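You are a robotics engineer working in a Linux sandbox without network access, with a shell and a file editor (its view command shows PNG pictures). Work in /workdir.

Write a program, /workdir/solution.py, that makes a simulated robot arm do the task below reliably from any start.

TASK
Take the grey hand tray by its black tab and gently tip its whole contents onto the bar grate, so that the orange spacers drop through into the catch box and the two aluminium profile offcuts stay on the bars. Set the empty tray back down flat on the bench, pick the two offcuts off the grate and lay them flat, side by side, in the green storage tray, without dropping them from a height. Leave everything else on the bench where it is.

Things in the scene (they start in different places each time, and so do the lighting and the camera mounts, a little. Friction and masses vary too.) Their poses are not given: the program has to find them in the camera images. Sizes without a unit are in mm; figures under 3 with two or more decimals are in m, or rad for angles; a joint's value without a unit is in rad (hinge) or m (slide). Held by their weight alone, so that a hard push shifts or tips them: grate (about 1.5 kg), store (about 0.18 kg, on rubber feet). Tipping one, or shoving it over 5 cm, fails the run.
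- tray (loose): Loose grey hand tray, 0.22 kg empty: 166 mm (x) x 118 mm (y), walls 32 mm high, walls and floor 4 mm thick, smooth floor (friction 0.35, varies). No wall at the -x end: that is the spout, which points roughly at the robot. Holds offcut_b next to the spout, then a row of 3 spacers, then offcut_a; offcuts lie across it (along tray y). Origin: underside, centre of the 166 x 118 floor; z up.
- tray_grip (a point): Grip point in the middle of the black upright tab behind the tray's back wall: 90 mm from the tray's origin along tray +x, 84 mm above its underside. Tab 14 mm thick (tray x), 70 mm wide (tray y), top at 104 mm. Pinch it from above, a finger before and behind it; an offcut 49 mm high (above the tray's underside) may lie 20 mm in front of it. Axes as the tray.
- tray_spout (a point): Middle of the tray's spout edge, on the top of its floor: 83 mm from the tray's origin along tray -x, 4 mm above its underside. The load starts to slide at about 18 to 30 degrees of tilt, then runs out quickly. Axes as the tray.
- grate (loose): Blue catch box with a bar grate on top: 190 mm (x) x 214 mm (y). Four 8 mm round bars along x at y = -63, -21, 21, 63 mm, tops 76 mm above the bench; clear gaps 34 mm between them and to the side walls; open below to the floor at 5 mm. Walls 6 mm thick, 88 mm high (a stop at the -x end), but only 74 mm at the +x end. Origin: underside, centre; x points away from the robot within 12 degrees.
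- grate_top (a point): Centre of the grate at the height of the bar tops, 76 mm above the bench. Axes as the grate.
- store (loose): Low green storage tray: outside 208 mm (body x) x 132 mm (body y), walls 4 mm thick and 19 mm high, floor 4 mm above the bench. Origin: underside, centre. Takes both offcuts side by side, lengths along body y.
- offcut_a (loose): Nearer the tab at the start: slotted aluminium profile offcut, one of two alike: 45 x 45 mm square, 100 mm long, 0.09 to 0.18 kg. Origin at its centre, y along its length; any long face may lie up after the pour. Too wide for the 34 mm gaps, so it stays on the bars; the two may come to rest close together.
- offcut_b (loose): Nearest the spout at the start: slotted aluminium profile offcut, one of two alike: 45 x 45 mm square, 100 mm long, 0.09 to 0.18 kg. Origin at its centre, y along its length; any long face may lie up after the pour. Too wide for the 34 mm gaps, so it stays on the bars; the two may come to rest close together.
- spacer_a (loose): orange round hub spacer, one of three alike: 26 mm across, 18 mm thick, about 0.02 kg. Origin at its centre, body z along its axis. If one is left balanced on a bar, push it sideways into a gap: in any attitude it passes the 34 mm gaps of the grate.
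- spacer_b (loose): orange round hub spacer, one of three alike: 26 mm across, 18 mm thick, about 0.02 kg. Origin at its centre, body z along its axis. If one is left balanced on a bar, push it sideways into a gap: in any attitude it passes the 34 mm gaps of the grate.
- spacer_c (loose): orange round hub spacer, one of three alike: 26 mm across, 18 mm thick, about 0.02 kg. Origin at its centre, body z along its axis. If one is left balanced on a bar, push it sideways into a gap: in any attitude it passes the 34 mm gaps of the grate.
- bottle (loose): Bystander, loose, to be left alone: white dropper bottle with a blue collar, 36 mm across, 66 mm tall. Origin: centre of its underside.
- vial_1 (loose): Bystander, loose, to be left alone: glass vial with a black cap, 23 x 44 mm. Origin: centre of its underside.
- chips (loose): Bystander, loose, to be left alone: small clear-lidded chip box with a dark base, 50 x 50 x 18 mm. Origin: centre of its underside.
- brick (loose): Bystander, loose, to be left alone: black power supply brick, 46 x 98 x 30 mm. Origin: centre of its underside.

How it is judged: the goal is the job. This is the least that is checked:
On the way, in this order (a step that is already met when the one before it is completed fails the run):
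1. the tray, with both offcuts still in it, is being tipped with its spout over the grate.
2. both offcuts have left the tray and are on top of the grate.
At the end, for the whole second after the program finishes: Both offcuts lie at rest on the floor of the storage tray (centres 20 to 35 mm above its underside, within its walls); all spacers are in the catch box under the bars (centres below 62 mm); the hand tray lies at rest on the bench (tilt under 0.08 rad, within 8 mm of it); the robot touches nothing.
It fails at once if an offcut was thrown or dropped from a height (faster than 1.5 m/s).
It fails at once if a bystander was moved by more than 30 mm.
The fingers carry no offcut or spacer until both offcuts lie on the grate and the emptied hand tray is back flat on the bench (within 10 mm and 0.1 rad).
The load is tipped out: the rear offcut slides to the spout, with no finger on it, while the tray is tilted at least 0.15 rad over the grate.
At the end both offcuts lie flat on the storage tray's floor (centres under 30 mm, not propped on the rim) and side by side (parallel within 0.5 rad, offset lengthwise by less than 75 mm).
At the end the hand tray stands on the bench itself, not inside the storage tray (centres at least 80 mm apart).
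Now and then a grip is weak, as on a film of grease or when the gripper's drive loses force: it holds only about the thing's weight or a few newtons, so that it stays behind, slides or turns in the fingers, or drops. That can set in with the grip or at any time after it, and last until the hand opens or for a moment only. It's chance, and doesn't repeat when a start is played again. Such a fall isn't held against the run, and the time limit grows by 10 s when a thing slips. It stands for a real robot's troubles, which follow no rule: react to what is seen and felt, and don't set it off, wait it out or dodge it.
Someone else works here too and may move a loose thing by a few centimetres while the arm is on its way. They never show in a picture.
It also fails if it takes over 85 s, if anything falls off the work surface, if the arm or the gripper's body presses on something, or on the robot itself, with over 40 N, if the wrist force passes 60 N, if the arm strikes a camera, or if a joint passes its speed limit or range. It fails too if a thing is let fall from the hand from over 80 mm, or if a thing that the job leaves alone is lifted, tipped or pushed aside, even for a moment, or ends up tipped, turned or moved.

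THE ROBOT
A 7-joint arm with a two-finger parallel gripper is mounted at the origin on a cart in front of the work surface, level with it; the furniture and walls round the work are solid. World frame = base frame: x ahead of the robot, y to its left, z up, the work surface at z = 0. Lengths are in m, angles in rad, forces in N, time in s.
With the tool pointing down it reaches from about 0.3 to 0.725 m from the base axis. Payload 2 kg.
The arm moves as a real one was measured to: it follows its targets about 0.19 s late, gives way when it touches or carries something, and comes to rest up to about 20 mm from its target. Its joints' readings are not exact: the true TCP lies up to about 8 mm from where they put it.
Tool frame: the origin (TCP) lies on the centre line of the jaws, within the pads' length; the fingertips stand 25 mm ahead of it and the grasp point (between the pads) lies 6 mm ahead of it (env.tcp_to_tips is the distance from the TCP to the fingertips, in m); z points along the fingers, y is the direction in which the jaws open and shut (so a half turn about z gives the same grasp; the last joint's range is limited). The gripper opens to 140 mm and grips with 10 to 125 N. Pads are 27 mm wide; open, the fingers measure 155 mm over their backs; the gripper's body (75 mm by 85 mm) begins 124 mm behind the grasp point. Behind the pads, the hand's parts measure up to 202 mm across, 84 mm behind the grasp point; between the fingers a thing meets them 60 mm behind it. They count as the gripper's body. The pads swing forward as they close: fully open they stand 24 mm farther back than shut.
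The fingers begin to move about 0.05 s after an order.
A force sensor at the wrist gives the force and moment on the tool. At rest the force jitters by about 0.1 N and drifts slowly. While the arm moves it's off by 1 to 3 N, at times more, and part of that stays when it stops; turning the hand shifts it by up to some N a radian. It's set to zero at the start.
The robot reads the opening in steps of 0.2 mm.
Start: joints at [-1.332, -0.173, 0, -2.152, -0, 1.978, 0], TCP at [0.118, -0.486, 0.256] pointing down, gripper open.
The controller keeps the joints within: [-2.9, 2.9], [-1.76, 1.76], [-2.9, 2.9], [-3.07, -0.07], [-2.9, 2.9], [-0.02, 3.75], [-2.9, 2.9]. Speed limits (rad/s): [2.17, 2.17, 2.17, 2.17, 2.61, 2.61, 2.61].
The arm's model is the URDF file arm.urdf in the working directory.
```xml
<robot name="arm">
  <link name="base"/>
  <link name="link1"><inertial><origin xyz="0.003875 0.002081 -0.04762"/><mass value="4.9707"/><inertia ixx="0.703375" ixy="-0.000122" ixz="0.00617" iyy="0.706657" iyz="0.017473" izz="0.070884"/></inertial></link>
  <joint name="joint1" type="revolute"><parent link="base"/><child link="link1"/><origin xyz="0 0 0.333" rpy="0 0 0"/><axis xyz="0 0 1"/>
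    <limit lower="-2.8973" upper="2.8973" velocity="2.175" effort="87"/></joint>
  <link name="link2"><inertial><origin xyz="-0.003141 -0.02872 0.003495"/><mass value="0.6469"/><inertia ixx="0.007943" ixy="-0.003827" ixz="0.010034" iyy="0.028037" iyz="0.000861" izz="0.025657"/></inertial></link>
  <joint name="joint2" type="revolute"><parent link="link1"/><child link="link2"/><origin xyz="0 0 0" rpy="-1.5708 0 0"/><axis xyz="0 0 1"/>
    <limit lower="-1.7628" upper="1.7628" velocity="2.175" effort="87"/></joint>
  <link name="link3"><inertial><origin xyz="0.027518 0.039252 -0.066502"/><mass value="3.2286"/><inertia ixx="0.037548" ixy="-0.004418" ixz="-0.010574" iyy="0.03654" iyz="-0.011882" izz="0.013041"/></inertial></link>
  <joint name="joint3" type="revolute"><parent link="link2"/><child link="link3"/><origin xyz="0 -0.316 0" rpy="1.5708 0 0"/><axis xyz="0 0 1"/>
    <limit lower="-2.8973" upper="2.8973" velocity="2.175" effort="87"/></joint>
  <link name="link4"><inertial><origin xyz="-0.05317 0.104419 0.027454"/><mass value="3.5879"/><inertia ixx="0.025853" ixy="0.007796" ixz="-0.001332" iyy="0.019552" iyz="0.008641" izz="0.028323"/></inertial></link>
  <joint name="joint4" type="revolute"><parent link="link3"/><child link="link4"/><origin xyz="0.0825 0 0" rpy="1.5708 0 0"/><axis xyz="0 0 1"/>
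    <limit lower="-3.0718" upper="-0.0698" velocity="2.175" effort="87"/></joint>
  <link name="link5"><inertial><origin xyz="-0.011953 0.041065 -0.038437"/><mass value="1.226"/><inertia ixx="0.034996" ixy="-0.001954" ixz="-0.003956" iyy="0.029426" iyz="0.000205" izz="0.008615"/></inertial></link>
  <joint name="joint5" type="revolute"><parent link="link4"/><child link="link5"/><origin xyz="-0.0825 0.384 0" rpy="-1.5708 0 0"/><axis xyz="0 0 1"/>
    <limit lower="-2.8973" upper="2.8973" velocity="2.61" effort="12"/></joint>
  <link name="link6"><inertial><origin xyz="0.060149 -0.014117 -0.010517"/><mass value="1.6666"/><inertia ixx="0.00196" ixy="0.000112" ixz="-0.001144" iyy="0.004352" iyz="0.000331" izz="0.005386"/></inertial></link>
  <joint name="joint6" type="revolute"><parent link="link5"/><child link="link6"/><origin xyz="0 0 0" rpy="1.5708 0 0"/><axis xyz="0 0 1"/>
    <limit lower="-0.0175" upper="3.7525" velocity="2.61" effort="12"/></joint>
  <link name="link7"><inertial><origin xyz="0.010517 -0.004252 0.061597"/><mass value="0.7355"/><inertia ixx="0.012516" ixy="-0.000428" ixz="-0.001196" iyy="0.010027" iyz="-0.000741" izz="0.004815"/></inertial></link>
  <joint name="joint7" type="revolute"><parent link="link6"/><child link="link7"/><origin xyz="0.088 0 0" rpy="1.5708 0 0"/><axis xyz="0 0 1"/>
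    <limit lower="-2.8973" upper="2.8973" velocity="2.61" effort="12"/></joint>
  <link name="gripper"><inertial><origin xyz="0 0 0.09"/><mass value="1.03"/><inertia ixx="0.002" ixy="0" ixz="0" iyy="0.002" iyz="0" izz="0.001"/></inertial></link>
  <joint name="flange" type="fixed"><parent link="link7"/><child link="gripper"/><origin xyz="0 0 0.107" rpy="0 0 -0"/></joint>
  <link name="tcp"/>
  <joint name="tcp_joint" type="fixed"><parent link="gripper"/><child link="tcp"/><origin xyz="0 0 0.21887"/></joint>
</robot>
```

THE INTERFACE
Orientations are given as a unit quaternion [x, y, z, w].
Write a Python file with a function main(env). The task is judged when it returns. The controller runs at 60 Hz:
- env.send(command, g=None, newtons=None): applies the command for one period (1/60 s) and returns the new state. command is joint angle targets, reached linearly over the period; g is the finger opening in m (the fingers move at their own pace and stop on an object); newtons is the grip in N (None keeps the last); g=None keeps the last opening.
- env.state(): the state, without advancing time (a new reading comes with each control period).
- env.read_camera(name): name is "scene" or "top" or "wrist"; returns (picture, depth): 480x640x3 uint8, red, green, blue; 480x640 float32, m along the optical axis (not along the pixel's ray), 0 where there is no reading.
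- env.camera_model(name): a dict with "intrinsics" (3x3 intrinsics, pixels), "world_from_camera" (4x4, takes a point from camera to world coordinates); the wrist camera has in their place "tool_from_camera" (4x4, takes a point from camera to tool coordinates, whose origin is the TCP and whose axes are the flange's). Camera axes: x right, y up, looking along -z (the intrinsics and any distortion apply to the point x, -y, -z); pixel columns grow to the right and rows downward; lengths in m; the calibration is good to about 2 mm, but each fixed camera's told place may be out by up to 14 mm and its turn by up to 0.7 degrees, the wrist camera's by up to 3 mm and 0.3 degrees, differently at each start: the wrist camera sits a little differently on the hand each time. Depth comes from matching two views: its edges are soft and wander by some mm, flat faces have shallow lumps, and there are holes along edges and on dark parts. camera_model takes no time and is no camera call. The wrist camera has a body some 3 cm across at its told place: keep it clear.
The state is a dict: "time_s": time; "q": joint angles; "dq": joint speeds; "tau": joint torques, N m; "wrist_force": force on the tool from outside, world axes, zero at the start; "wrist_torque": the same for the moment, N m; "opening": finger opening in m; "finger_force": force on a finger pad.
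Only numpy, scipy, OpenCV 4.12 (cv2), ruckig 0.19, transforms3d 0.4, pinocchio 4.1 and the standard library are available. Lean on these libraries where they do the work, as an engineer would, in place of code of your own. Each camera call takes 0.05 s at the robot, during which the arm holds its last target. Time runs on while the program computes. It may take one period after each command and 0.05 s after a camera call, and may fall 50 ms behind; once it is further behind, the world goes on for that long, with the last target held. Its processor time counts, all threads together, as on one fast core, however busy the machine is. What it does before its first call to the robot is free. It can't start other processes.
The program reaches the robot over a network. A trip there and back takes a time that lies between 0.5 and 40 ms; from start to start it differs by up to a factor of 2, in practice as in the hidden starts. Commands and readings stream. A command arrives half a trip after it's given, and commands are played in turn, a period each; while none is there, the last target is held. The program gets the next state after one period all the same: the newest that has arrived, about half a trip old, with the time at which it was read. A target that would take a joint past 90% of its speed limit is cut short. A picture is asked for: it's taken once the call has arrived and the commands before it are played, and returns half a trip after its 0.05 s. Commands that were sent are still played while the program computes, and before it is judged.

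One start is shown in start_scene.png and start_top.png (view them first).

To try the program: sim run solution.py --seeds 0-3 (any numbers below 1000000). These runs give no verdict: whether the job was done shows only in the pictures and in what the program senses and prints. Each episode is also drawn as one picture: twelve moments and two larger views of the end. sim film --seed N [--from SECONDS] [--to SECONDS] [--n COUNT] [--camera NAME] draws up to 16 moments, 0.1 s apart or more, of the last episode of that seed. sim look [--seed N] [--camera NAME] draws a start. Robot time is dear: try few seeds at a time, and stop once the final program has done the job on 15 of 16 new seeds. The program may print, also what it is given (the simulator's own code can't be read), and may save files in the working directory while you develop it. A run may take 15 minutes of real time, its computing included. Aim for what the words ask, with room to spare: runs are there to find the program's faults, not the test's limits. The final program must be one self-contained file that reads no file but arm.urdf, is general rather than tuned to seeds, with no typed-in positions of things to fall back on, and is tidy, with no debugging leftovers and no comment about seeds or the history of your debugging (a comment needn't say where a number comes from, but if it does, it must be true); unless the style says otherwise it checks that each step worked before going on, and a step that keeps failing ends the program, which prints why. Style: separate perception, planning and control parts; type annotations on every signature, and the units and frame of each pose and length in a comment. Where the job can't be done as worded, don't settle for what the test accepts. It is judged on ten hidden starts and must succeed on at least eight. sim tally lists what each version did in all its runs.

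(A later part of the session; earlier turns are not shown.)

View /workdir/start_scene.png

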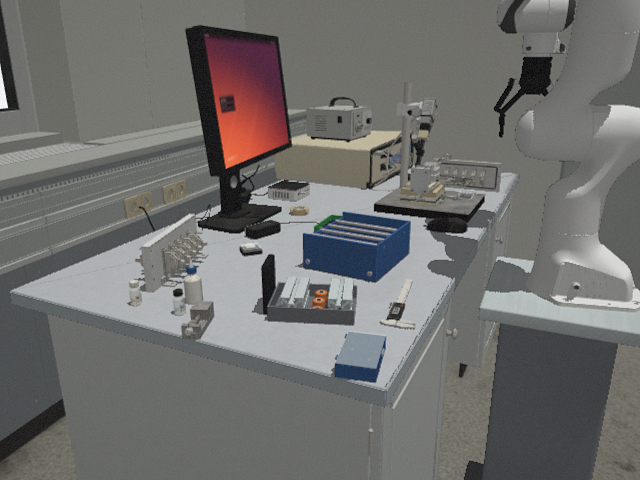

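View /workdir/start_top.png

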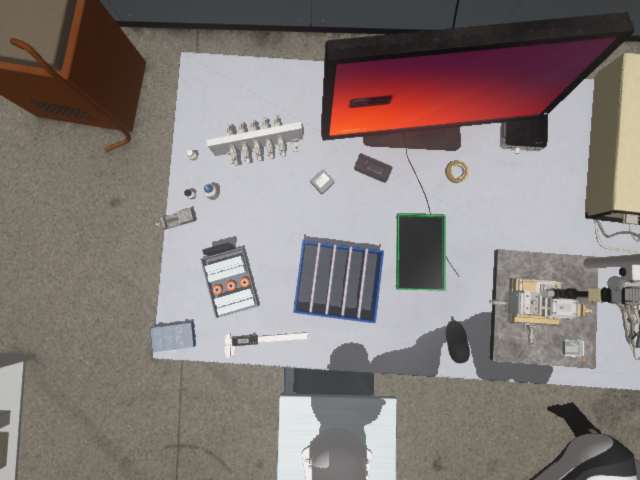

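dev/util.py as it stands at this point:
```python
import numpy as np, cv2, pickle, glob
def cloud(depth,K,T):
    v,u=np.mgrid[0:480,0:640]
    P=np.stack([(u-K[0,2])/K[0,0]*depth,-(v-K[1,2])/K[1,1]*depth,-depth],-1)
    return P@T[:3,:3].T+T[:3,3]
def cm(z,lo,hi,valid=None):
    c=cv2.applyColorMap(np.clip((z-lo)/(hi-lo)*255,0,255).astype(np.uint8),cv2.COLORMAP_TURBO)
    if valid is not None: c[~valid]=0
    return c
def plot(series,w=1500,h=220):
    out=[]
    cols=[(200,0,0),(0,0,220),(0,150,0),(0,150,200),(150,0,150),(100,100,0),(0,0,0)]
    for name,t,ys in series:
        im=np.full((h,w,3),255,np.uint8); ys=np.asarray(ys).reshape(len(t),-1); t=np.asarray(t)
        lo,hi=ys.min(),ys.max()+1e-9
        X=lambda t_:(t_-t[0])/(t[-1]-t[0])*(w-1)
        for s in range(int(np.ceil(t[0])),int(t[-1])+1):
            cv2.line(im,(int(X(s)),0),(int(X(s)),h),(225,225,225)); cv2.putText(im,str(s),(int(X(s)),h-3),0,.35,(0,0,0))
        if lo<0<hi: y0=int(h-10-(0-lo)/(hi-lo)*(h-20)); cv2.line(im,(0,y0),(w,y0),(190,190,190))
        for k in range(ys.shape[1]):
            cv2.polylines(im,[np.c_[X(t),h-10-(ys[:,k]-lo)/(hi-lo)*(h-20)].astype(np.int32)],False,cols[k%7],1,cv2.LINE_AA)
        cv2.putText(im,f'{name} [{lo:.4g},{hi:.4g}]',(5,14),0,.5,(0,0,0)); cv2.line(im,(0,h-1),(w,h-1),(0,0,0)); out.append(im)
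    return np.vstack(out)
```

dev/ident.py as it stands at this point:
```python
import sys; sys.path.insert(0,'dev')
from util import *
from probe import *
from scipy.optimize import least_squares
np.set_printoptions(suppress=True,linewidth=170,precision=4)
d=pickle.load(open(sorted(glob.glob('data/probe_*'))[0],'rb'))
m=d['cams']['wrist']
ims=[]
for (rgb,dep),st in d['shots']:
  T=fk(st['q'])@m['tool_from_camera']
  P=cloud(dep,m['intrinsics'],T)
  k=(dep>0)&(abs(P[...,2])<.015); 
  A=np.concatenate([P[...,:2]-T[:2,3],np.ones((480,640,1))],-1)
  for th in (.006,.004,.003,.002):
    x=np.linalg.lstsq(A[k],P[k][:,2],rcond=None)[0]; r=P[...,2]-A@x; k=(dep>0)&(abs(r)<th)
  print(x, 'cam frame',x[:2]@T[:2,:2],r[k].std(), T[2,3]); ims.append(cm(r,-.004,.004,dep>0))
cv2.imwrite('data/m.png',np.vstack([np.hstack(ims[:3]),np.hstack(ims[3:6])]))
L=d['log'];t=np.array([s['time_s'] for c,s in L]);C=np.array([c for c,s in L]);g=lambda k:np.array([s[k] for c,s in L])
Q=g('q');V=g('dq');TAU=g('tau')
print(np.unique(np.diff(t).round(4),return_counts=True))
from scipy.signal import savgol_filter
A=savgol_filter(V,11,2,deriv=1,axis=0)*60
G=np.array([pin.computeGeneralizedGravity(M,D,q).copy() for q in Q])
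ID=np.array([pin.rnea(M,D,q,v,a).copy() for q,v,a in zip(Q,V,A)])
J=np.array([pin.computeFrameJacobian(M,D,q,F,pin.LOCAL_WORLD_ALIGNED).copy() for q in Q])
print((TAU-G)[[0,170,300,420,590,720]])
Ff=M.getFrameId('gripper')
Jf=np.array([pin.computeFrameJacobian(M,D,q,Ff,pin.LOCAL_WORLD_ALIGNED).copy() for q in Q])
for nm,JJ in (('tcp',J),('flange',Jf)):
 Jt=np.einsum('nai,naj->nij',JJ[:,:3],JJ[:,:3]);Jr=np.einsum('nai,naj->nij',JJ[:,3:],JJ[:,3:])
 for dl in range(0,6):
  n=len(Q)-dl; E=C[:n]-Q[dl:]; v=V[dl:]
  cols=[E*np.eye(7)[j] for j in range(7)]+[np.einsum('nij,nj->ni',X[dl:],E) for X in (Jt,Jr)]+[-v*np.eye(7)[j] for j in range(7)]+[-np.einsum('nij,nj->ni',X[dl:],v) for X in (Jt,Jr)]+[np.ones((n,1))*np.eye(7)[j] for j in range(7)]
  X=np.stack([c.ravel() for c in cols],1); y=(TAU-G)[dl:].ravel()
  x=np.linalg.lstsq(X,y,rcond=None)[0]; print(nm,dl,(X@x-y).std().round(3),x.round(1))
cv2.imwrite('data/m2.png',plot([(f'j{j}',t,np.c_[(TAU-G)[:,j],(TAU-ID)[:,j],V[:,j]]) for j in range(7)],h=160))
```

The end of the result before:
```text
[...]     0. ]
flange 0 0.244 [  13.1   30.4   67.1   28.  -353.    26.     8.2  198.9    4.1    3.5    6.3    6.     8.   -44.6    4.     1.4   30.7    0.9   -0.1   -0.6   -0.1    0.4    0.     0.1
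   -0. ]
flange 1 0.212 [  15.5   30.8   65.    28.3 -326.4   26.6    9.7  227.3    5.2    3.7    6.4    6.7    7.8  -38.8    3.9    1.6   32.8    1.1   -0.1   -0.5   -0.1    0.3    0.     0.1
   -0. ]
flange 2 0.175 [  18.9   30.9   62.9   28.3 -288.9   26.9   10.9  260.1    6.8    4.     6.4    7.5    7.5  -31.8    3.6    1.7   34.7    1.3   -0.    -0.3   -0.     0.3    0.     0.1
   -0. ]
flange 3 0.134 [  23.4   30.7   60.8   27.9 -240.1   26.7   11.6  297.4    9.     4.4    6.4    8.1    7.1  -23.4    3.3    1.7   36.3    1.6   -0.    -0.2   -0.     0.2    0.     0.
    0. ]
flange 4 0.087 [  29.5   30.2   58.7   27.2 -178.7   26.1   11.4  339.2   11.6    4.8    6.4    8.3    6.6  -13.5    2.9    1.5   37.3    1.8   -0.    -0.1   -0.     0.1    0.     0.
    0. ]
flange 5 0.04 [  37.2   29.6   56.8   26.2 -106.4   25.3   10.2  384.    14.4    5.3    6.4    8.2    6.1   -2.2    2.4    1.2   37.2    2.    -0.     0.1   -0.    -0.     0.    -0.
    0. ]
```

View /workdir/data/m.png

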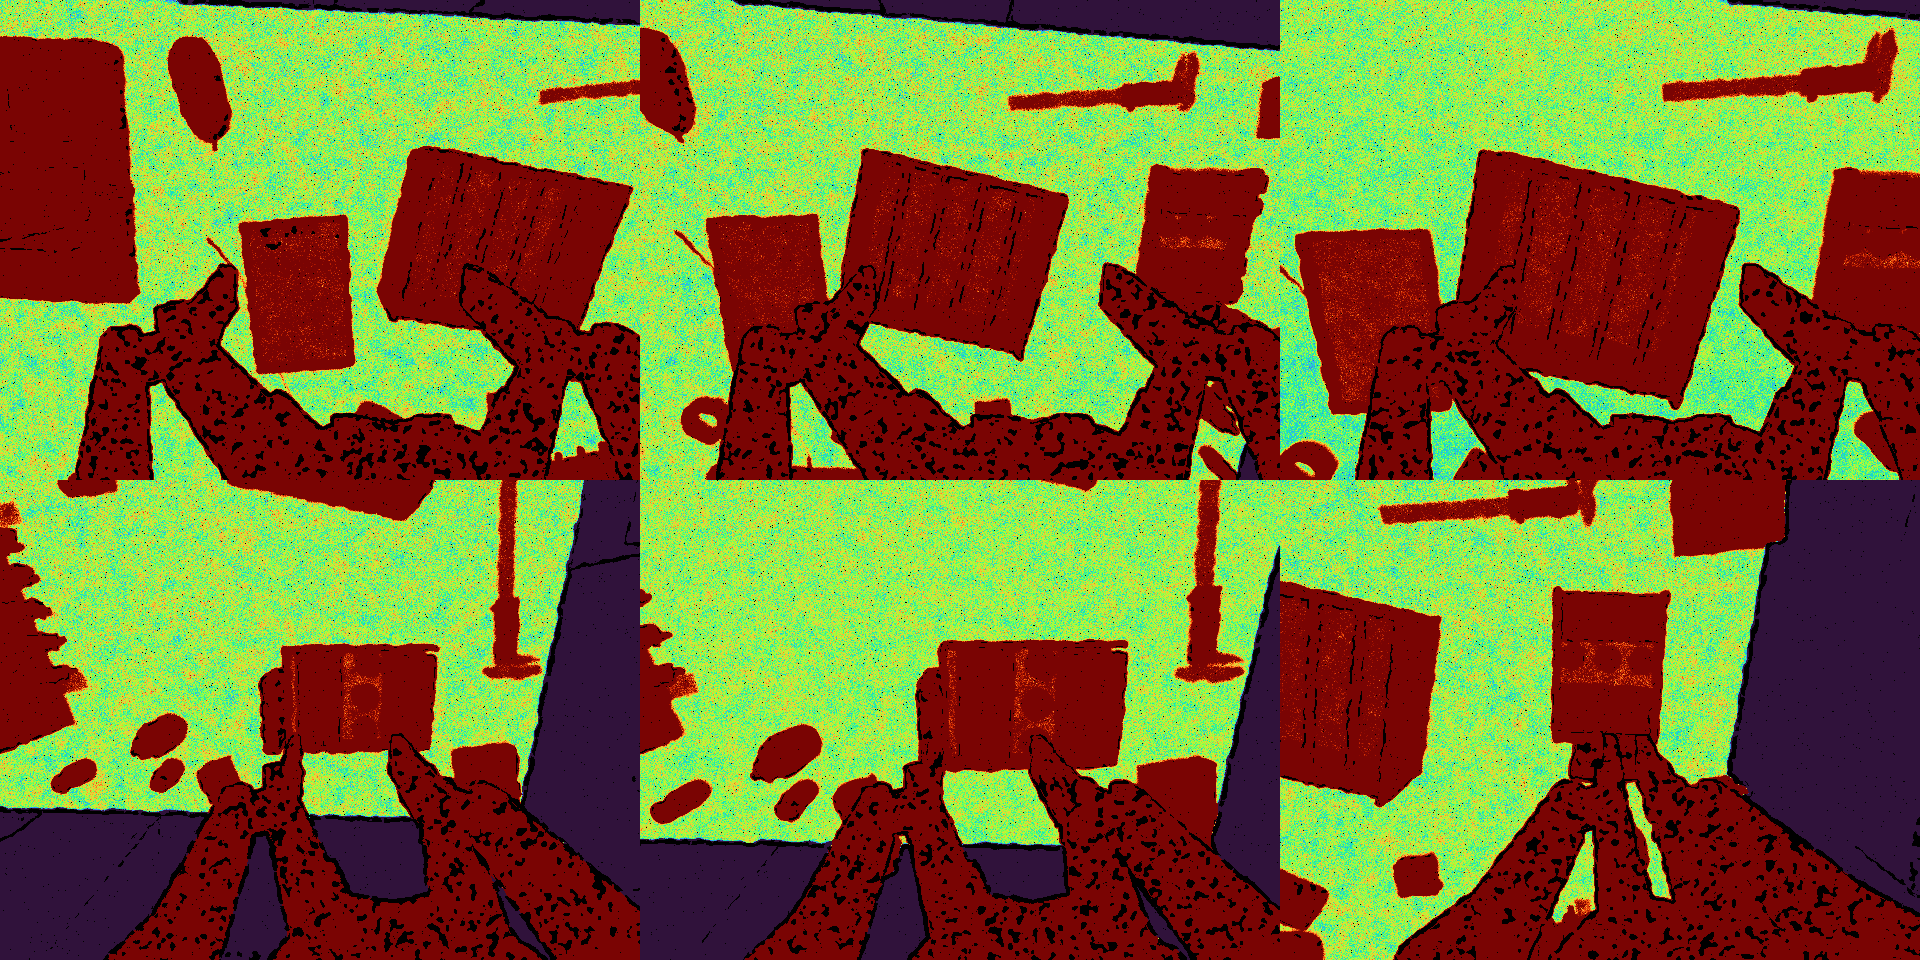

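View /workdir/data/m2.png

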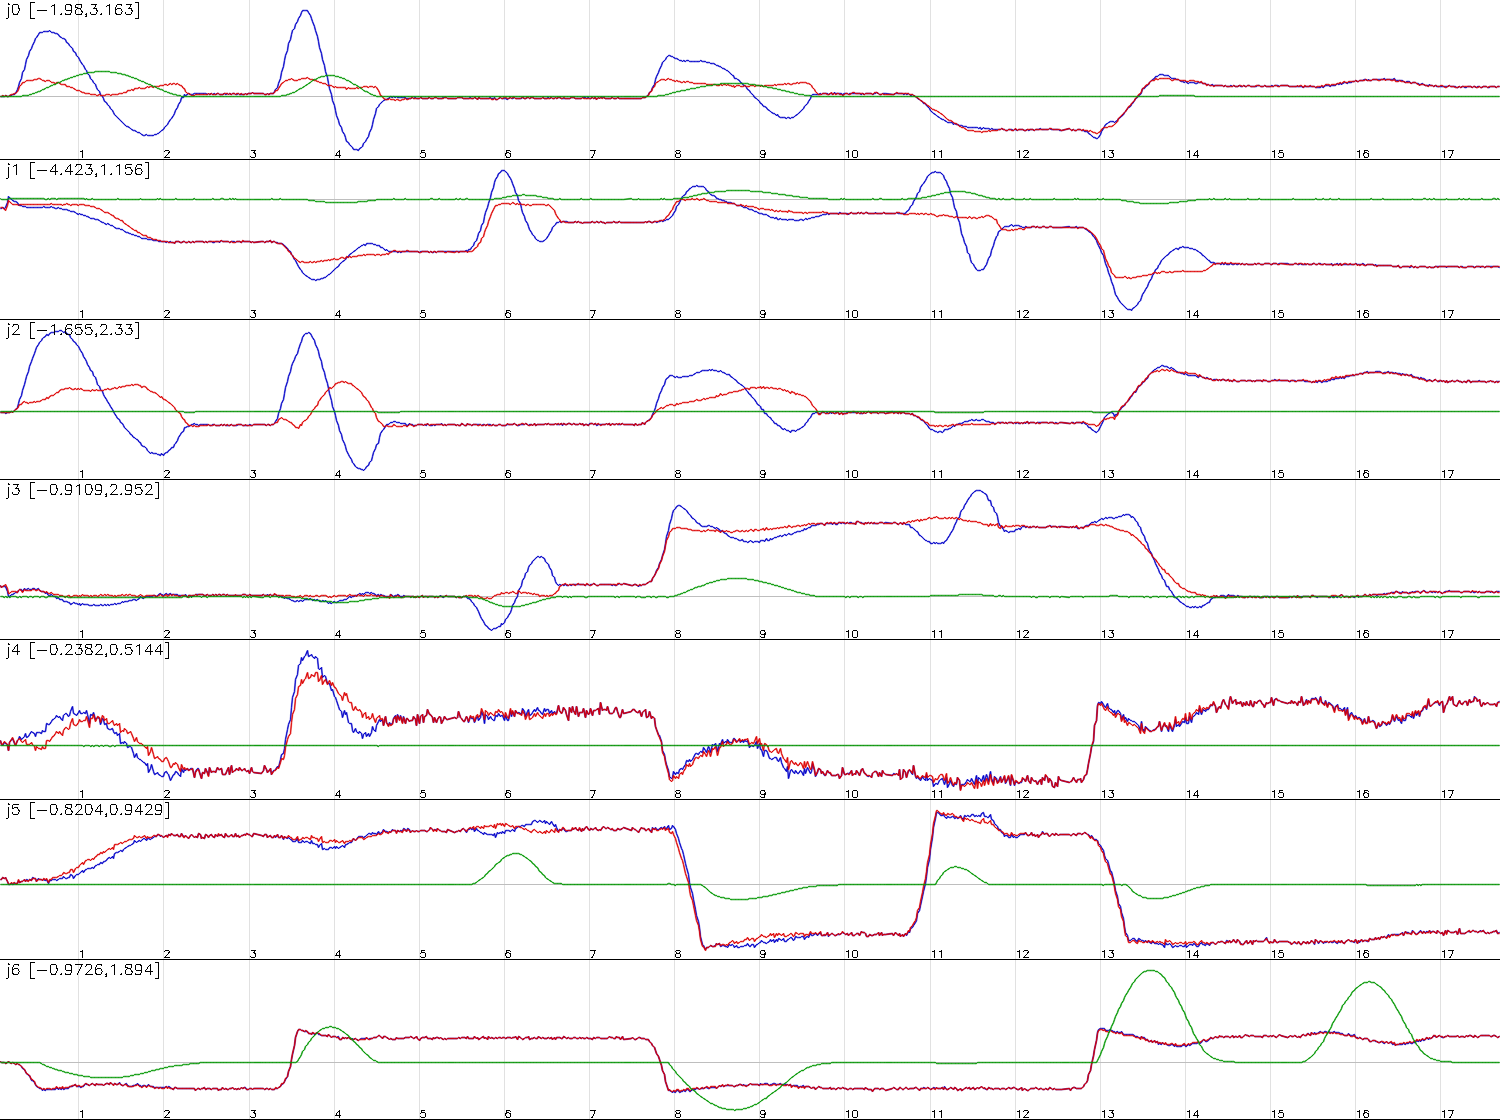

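```bash
cd /workdir; mkdir -p parts; cat > parts/0_head.py <<'E'
"""Tip the hand tray onto the grate, set it back down, and move both offcuts to the store.

Units are m, rad, N and s throughout. A Pose is a 4x4 matrix; `a_from_b` takes points from frame
b to frame a, and a pose named after a thing is world_from_thing. The world frame is the robot's
base frame, with the bench at z = 0. The things' own frames are those of the task description.

Parts: geometry, perception (pictures to poses), planning (poses to paths), control (paths to
joint targets) and the task, which strings them together and checks each step.
"""
from __future__ import annotations

from collections import deque
from dataclasses import dataclass
from typing import Any, Callable, Sequence

import cv2
import numpy as np
import pinocchio as pin
from numpy.typing import ArrayLike, NDArray
from ruckig import InputParameter, Ruckig, Trajectory
from scipy.spatial import cKDTree
from scipy.spatial.transform import Rotation

Array = NDArray[np.floating]
Mask = NDArray[np.bool_]
Pose = NDArray[np.floating]


class Failure(Exception):
    """A step that cannot be completed; the message says why."""


# ======================================================================================
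# Geometry
# ======================================================================================

def pose(x: float = 0.0, y: float = 0.0, z: float = 0.0,
         yaw: float = 0.0, pitch: float = 0.0, roll: float = 0.0) -> Pose:
    """Pose from a position (m) and z-y-x Euler angles (rad), both in the parent frame."""
    return pin.SE3(pin.rpy.rpyToMatrix(roll, pitch, yaw), np.array([x, y, z], float)).homogeneous


def inverse(a_from_b: Pose) -> Pose:
    return np.linalg.inv(a_from_b)


def transform(a_from_b: Pose, points: ArrayLike) -> Array:
    """Points (..., 3; m) taken from frame b to frame a."""
    return np.asarray(points) @ a_from_b[:3, :3].T + a_from_b[:3, 3]


def yaw_of(frame: Pose) -> float:
    """Heading (rad) of the frame's x axis about the parent's z."""
    return float(np.arctan2(frame[1, 0], frame[0, 0]))


def tilt_of(frame: Pose) -> float:
    """Angle (rad) between the frame's z axis and the parent's."""
    return float(np.arccos(np.clip(frame[2, 2], -1.0, 1.0)))


def raised(frame: Pose, height: float) -> Pose:
    """The frame moved up by `height` (m, parent z)."""
    return pose(z=height) @ frame


def at_height(frame: Pose, z: float) -> Pose:
    """The frame moved straight up or down to `z` (m, parent frame)."""
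    return raised(frame, z - frame[2, 3])


def difference(a: Pose, b: Pose) -> tuple[float, float]:
    """Distance (m) and angle (rad) between two poses in the same frame."""
    return (float(np.linalg.norm(a[:3, 3] - b[:3, 3])),
            float(np.linalg.norm(pin.log3(a[:3, :3].T @ b[:3, :3]))))


def within(points: Array, frame: Pose, low: ArrayLike, high: ArrayLike) -> Mask:
    """Which points (n, 3; m) lie in the box from `low` to `high` (m, in `frame`)."""
    local = transform(inverse(frame), points)
    return np.all((local >= low) & (local <= high), axis=1)


E
cat > parts/3_control.py <<'E'
# ======================================================================================
# Control
# ======================================================================================

class Kinematics:
    """The arm's model. Poses are of the TCP in the base frame, as the joint readings put it."""

    def __init__(self) -> None:
        self.model = pin.buildModelFromUrdf("arm.urdf")
        self.data = self.model.createData()
        self.tcp = self.model.getFrameId("tcp")
        self.flange = self.model.getFrameId("gripper")

    def forward(self, q: Array) -> Pose:
        pin.framesForwardKinematics(self.model, self.data, q)
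        return self.data.oMf[self.tcp].homogeneous

    def jacobian(self, q: Array, frame: int) -> Array:
        return pin.computeFrameJacobian(self.model, self.data, q, frame, pin.LOCAL_WORLD_ALIGNED)

    def follow(self, path: Sequence[Pose], q: Array) -> Array:
        """Joint angles (n, 7; rad) along closely spaced poses, starting from `q`."""
        joints = []
        for target in path:
            now = self.forward(q)
            error = np.r_[target[:3, 3] - now[:3, 3], pin.log3(target[:3, :3] @ now[:3, :3].T)]
            jac = self.jacobian(q, self.tcp)
            bias = np.zeros(7)
            bias[2] = -5.0 * np.linalg.norm(error) * q[2]  # keeps the elbow upright
            q = q + bias + jac.T @ np.linalg.solve(jac @ jac.T + 1e-5 * np.eye(6),
                                                   error - jac @ bias)
            joints.append(q)
        joints = np.array(joints)
        if (difference(self.forward(q), path[-1])[0] > 0.003
                or np.any(joints < self.model.lowerPositionLimit + 0.05)
                or np.any(joints > self.model.upperPositionLimit - 0.05)):
            raise Failure("a pose is out of the arm's reach")
        return joints


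class Servo:
    """Turns a joint reference into targets that the soft, lagging arm follows closely.

    The arm acts as springs and dampers at the joints and at the flange, with dry friction; the
    figures were fitted to its measured torques. Their effect is fed forward, and an integrator
    takes up the load carried and whatever else is left.
    """

    JOINT_SPRING = np.diag([40.0, 30, 50, 25, 35, 25, 10])    # N m/rad
    JOINT_DAMPER = np.diag([4.0, 6, 5, 5, 3, 2, 1])           # N m s/rad
    FLANGE_SPRING = np.diag([400.0] * 3 + [15.0] * 3)         # N/m, N m/rad
    FLANGE_DAMPER = np.diag([37.0] * 3 + [2.0] * 3)           # N s/m, N m s/rad
    FRICTION = np.array([0.5, 0.8, 0.5, 0.75, 0.45, 0.6, 0.42])  # N m, kept below the true value
    DELAY = 5                                                 # periods, command to reading
    INTEGRAL_GAIN = 2.0                                       # 1/s

    def __init__(self, kinematics: Kinematics, q: Array) -> None:
        self.kinematics = kinematics
        self.history = deque([q] * self.DELAY, maxlen=self.DELAY)
        self.integral = np.zeros(7)  # N m
        self.friction = np.zeros(7)  # N m

    def target(self, q: Array, dq: Array, ddq: Array, measured: Array) -> Array:
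        """Joint target (rad) for the reference angles, speeds and accelerations."""
        kin = self.kinematics
        error = self.history[0] - measured
        self.history.append(q)
        jac = kin.jacobian(q, kin.flange)
        spring = self.JOINT_SPRING + jac.T @ self.FLANGE_SPRING @ jac
        damper = self.JOINT_DAMPER + jac.T @ self.FLANGE_DAMPER @ jac
        self.integral = np.clip(self.integral + self.INTEGRAL_GAIN * PERIOD * spring @ error,
                                -14 * self.FRICTION, 14 * self.FRICTION)
        direction = np.tanh((dq + 0.05 * ddq) / 0.01 + error / 0.003)
        self.friction += 0.3 * (self.FRICTION * direction - self.friction)
        inertia = pin.crba(kin.model, kin.data, q)
        torque = inertia @ ddq + damper @ dq + self.friction + self.integral
        return q + np.linalg.solve(spring, torque)


E
cat > parts/2a_paths.py <<'E'
# ======================================================================================
# Planning
# ======================================================================================

PERIOD = 1 / 60  # s


@dataclass(frozen=True)
class Pace:
    """Limits of a move."""
    speed: float         # m/s
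    acceleration: float  # m/s^2
    turn_rate: float     # rad/s


FREE = Pace(0.50, 1.2, 1.5)
CARRY = Pace(0.28, 0.7, 0.8)
APPROACH = Pace(0.12, 0.6, 0.6)
TOUCH = Pace(0.035, 0.3, 0.3)
POUR = Pace(0.045, 0.3, 0.17)


def progress(length: float, angle: float, pace: Pace) -> Array:
    """Jerk-limited share (0 to 1) of a leg of `length` (m) and `angle` (rad), per period."""
    length, angle = max(length, 1e-4), max(angle, 1e-4)
    request, trajectory = InputParameter(1), Trajectory(1)
    request.target_position = [1.0]
    request.max_velocity = [min(pace.speed / length, pace.turn_rate / angle)]
    request.max_acceleration = [min(pace.acceleration / length, 3.0 * pace.turn_rate / angle)]
    request.max_jerk = [6.0 * request.max_acceleration[0]]
    Ruckig(1).calculate(request, trajectory)
    times = np.arange(1, np.ceil(trajectory.duration / PERIOD) + 1) * PERIOD
    return np.array([trajectory.at_time(min(t, trajectory.duration))[0][0] for t in times])


def sample_path(waypoints: Sequence[Pose], pace: Pace, blend: float) -> Array:
    """World poses (n, 4, 4), one per period; each leg starts `blend` (m) before the last ends."""
    legs, start = [], 0
    for a, b in zip(waypoints, waypoints[1:]):
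        length, angle = difference(a, b)
        share = progress(length, angle, pace)
        legs.append((start, share, b[:3, 3] - a[:3, 3], pin.log3(b[:3, :3] @ a[:3, :3].T)))
        start += int(np.searchsorted(share, 1 - min(0.5, blend / (length + 0.1 * angle + 1e-6))))
    count = max(first + len(share) for first, share, _, _ in legs)
    path = np.tile(waypoints[0], (count, 1, 1))
    for first, share, shift, turn in legs:
        done = np.r_[np.zeros(first), share, np.ones(count - first - len(share))][:, None]
        path[:, :3, 3] += done * shift
        path[:, :3, :3] = Rotation.from_rotvec(done * turn).as_matrix() @ path[:, :3, :3]
    return path


E
cat > dev/mock.py <<'E'
import sys,time; sys.path.insert(0,'dev')
from util import *
import mujoco
exec(open('parts/0_head.py').read()+open('parts/2a_paths.py').read()+open('parts/3_control.py').read())
def run(fs,delay,gain=2.0):
    u=open('arm.urdf').read().replace('<robot name="arm">','<robot name="arm"><mujoco><compiler balanceinertia="true"/></mujoco>')
    m=mujoco.MjModel.from_xml_string(u); m.opt.timestep=1/1200; m.opt.gravity[:]=0; m.dof_armature[:]=.1
    m.dof_frictionloss[:]=np.array([.6,1.05,.8,1.0,.6,.78,.52])*fs; m.dof_solimp[:,:2]=.9999; m.dof_solref[:,0]=.002
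    m.jnt_actfrclimited[:]=0
    d=mujoco.MjData(m); q=np.array([-1.332,-.173,0,-2.152,0,1.978,0]); d.qpos[:]=q
    k=Kinematics(); s=Servo(k,q); s.INTEGRAL_GAIN=gain; buf=[q]*delay; log=[]; load=[2.0]
    def step(q,dq,ddq):
        buf.append(s.target(q,dq,ddq,d.qpos.copy())); c=buf.pop(0)
        J=k.jacobian(d.qpos.copy(),k.flange).copy()
        K=s.JOINT_SPRING+J.T@s.FLANGE_SPRING@J; D=s.JOINT_DAMPER+J.T@s.FLANGE_DAMPER@J
        for i in range(20):
            d.qfrc_applied[:]=K@(c-d.qpos)-D@d.qvel-J[2]*load[0]; mujoco.mj_step(m,d)
        a=k.forward(s.history[0]).copy(); b=k.forward(d.qpos.copy())
        log.append(np.r_[(b-a)[:3,3]*1000,pin.log3(b[:3,:3]@a[:3,:3].T),b[:3,3]])
    dn=lambda x,y,z,yaw,p=0:pose(x,y,z)@pose(pitch=p)@pose(yaw=yaw,roll=np.pi)
    for w,p,l in [([dn(.45,0,.26,0),dn(.54,.33,.22,1.7)],FREE,2),([dn(.55,.34,.15,1.8)],FREE,2),([dn(.55,.34,.085,1.8)],APPROACH,2),([dn(.55,.34,.105,1.8)],APPROACH,7.5),([dn(.55,.34,.19,1.8),dn(.61,.04,.19,1.57)],CARRY,7.5),([dn(.53,.04,.25,1.57,-.62),dn(.61,.04,.25,1.57,-.62)],POUR,5.5)]:
        load[0]=l; t0=time.time()
        Q=k.follow(sample_path([k.forward(q)]+w,p,.03),q); t1=time.time()-t0
        Q=np.vstack([q,Q,Q[-1]]);V=np.gradient(Q,PERIOD,axis=0);A=np.gradient(V,PERIOD,axis=0)
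        for x in zip(Q,V,A): step(*x)
        q=Q[-1]
        for i in range(30): step(q,0*q,0*q)
        print(len(Q)/60,round(t1,3),abs(V).max().round(2),log[-15][:3].round(1),log[-15][3:6].round(3))
    return np.array(log)
o=[]
for fs,dl in ((1,4),(.7,5),(1.4,4)):
    L=run(fs,dl); t=np.arange(len(L))/60; o+=[(f'{fs} pos',t,L[:,:3]),('rot',t,L[:,3:6])]
cv2.imwrite('data/m.png',plot(o,h=170))
E
python dev/mock.py
```

View /workdir/data/m.png

```text
3.15 0.008 1.11 [-0.7 -0.  -0.8] [ 0.002  0.002 -0.002]
0.7166666666666667 0.002 0.41 [0.4 0.6 0.4] [-0.     0.    -0.002]
0.95 0.002 0.25 [0.3 0.2 0.6] [ 0.001 -0.    -0.002]
0.6 0.002 0.15 [-0.8 -0.5 -2. ] [-0.001 -0.    -0.   ]
2.2 0.005 0.42 [-1.1  1.5 -0. ] [-0.001 -0.001  0.002]
5.35 0.011 0.3 [-0.4  0.7 -0.4] [ 0.002  0.002 -0.002]
3.15 0.007 1.11 [-1.3  1.9 -0.8] [ 0.     0.002 -0.002]
0.7166666666666667 0.002 0.41 [-0.2 -0.8 -1.6] [-0.001  0.001 -0.001]
0.95 0.002 0.25 [-0.4  0.5 -1. ] [0.001 0.001 0.   ]
0.6 0.002 0.15 [-0.2 -0.6 -0.9] [-0.002  0.001 -0.   ]
2.2 0.005 0.42 [-0.1 -0.6  0. ] [-0.001  0.001 -0.   ]
5.35 0.011 0.3 [ 0.3  0.3 -0.4] [-0.     0.002  0.001]
3.15 0.007 1.11 [-0.1  0.4 -1.7] [ 0.004 -0.001 -0.002]
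0.7166666666666667 0.002 0.41 [0.3 0.7 0.1] [-0.003  0.005 -0.001]
0.95 0.002 0.25 [-0.3 -0.2  0.6] [ 0.001 -0.    -0.001]
0.6 0.002 0.15 [ 0.5  0.4 -3.5] [ 0.002 -0.006 -0.001]
2.2 0.005 0.42 [-5.7  1.4  0.9] [0.    0.003 0.002]
5.35 0.011 0.3 [-0.4  1.6 -0.8] [ 0.003  0.002 -0.003]
```

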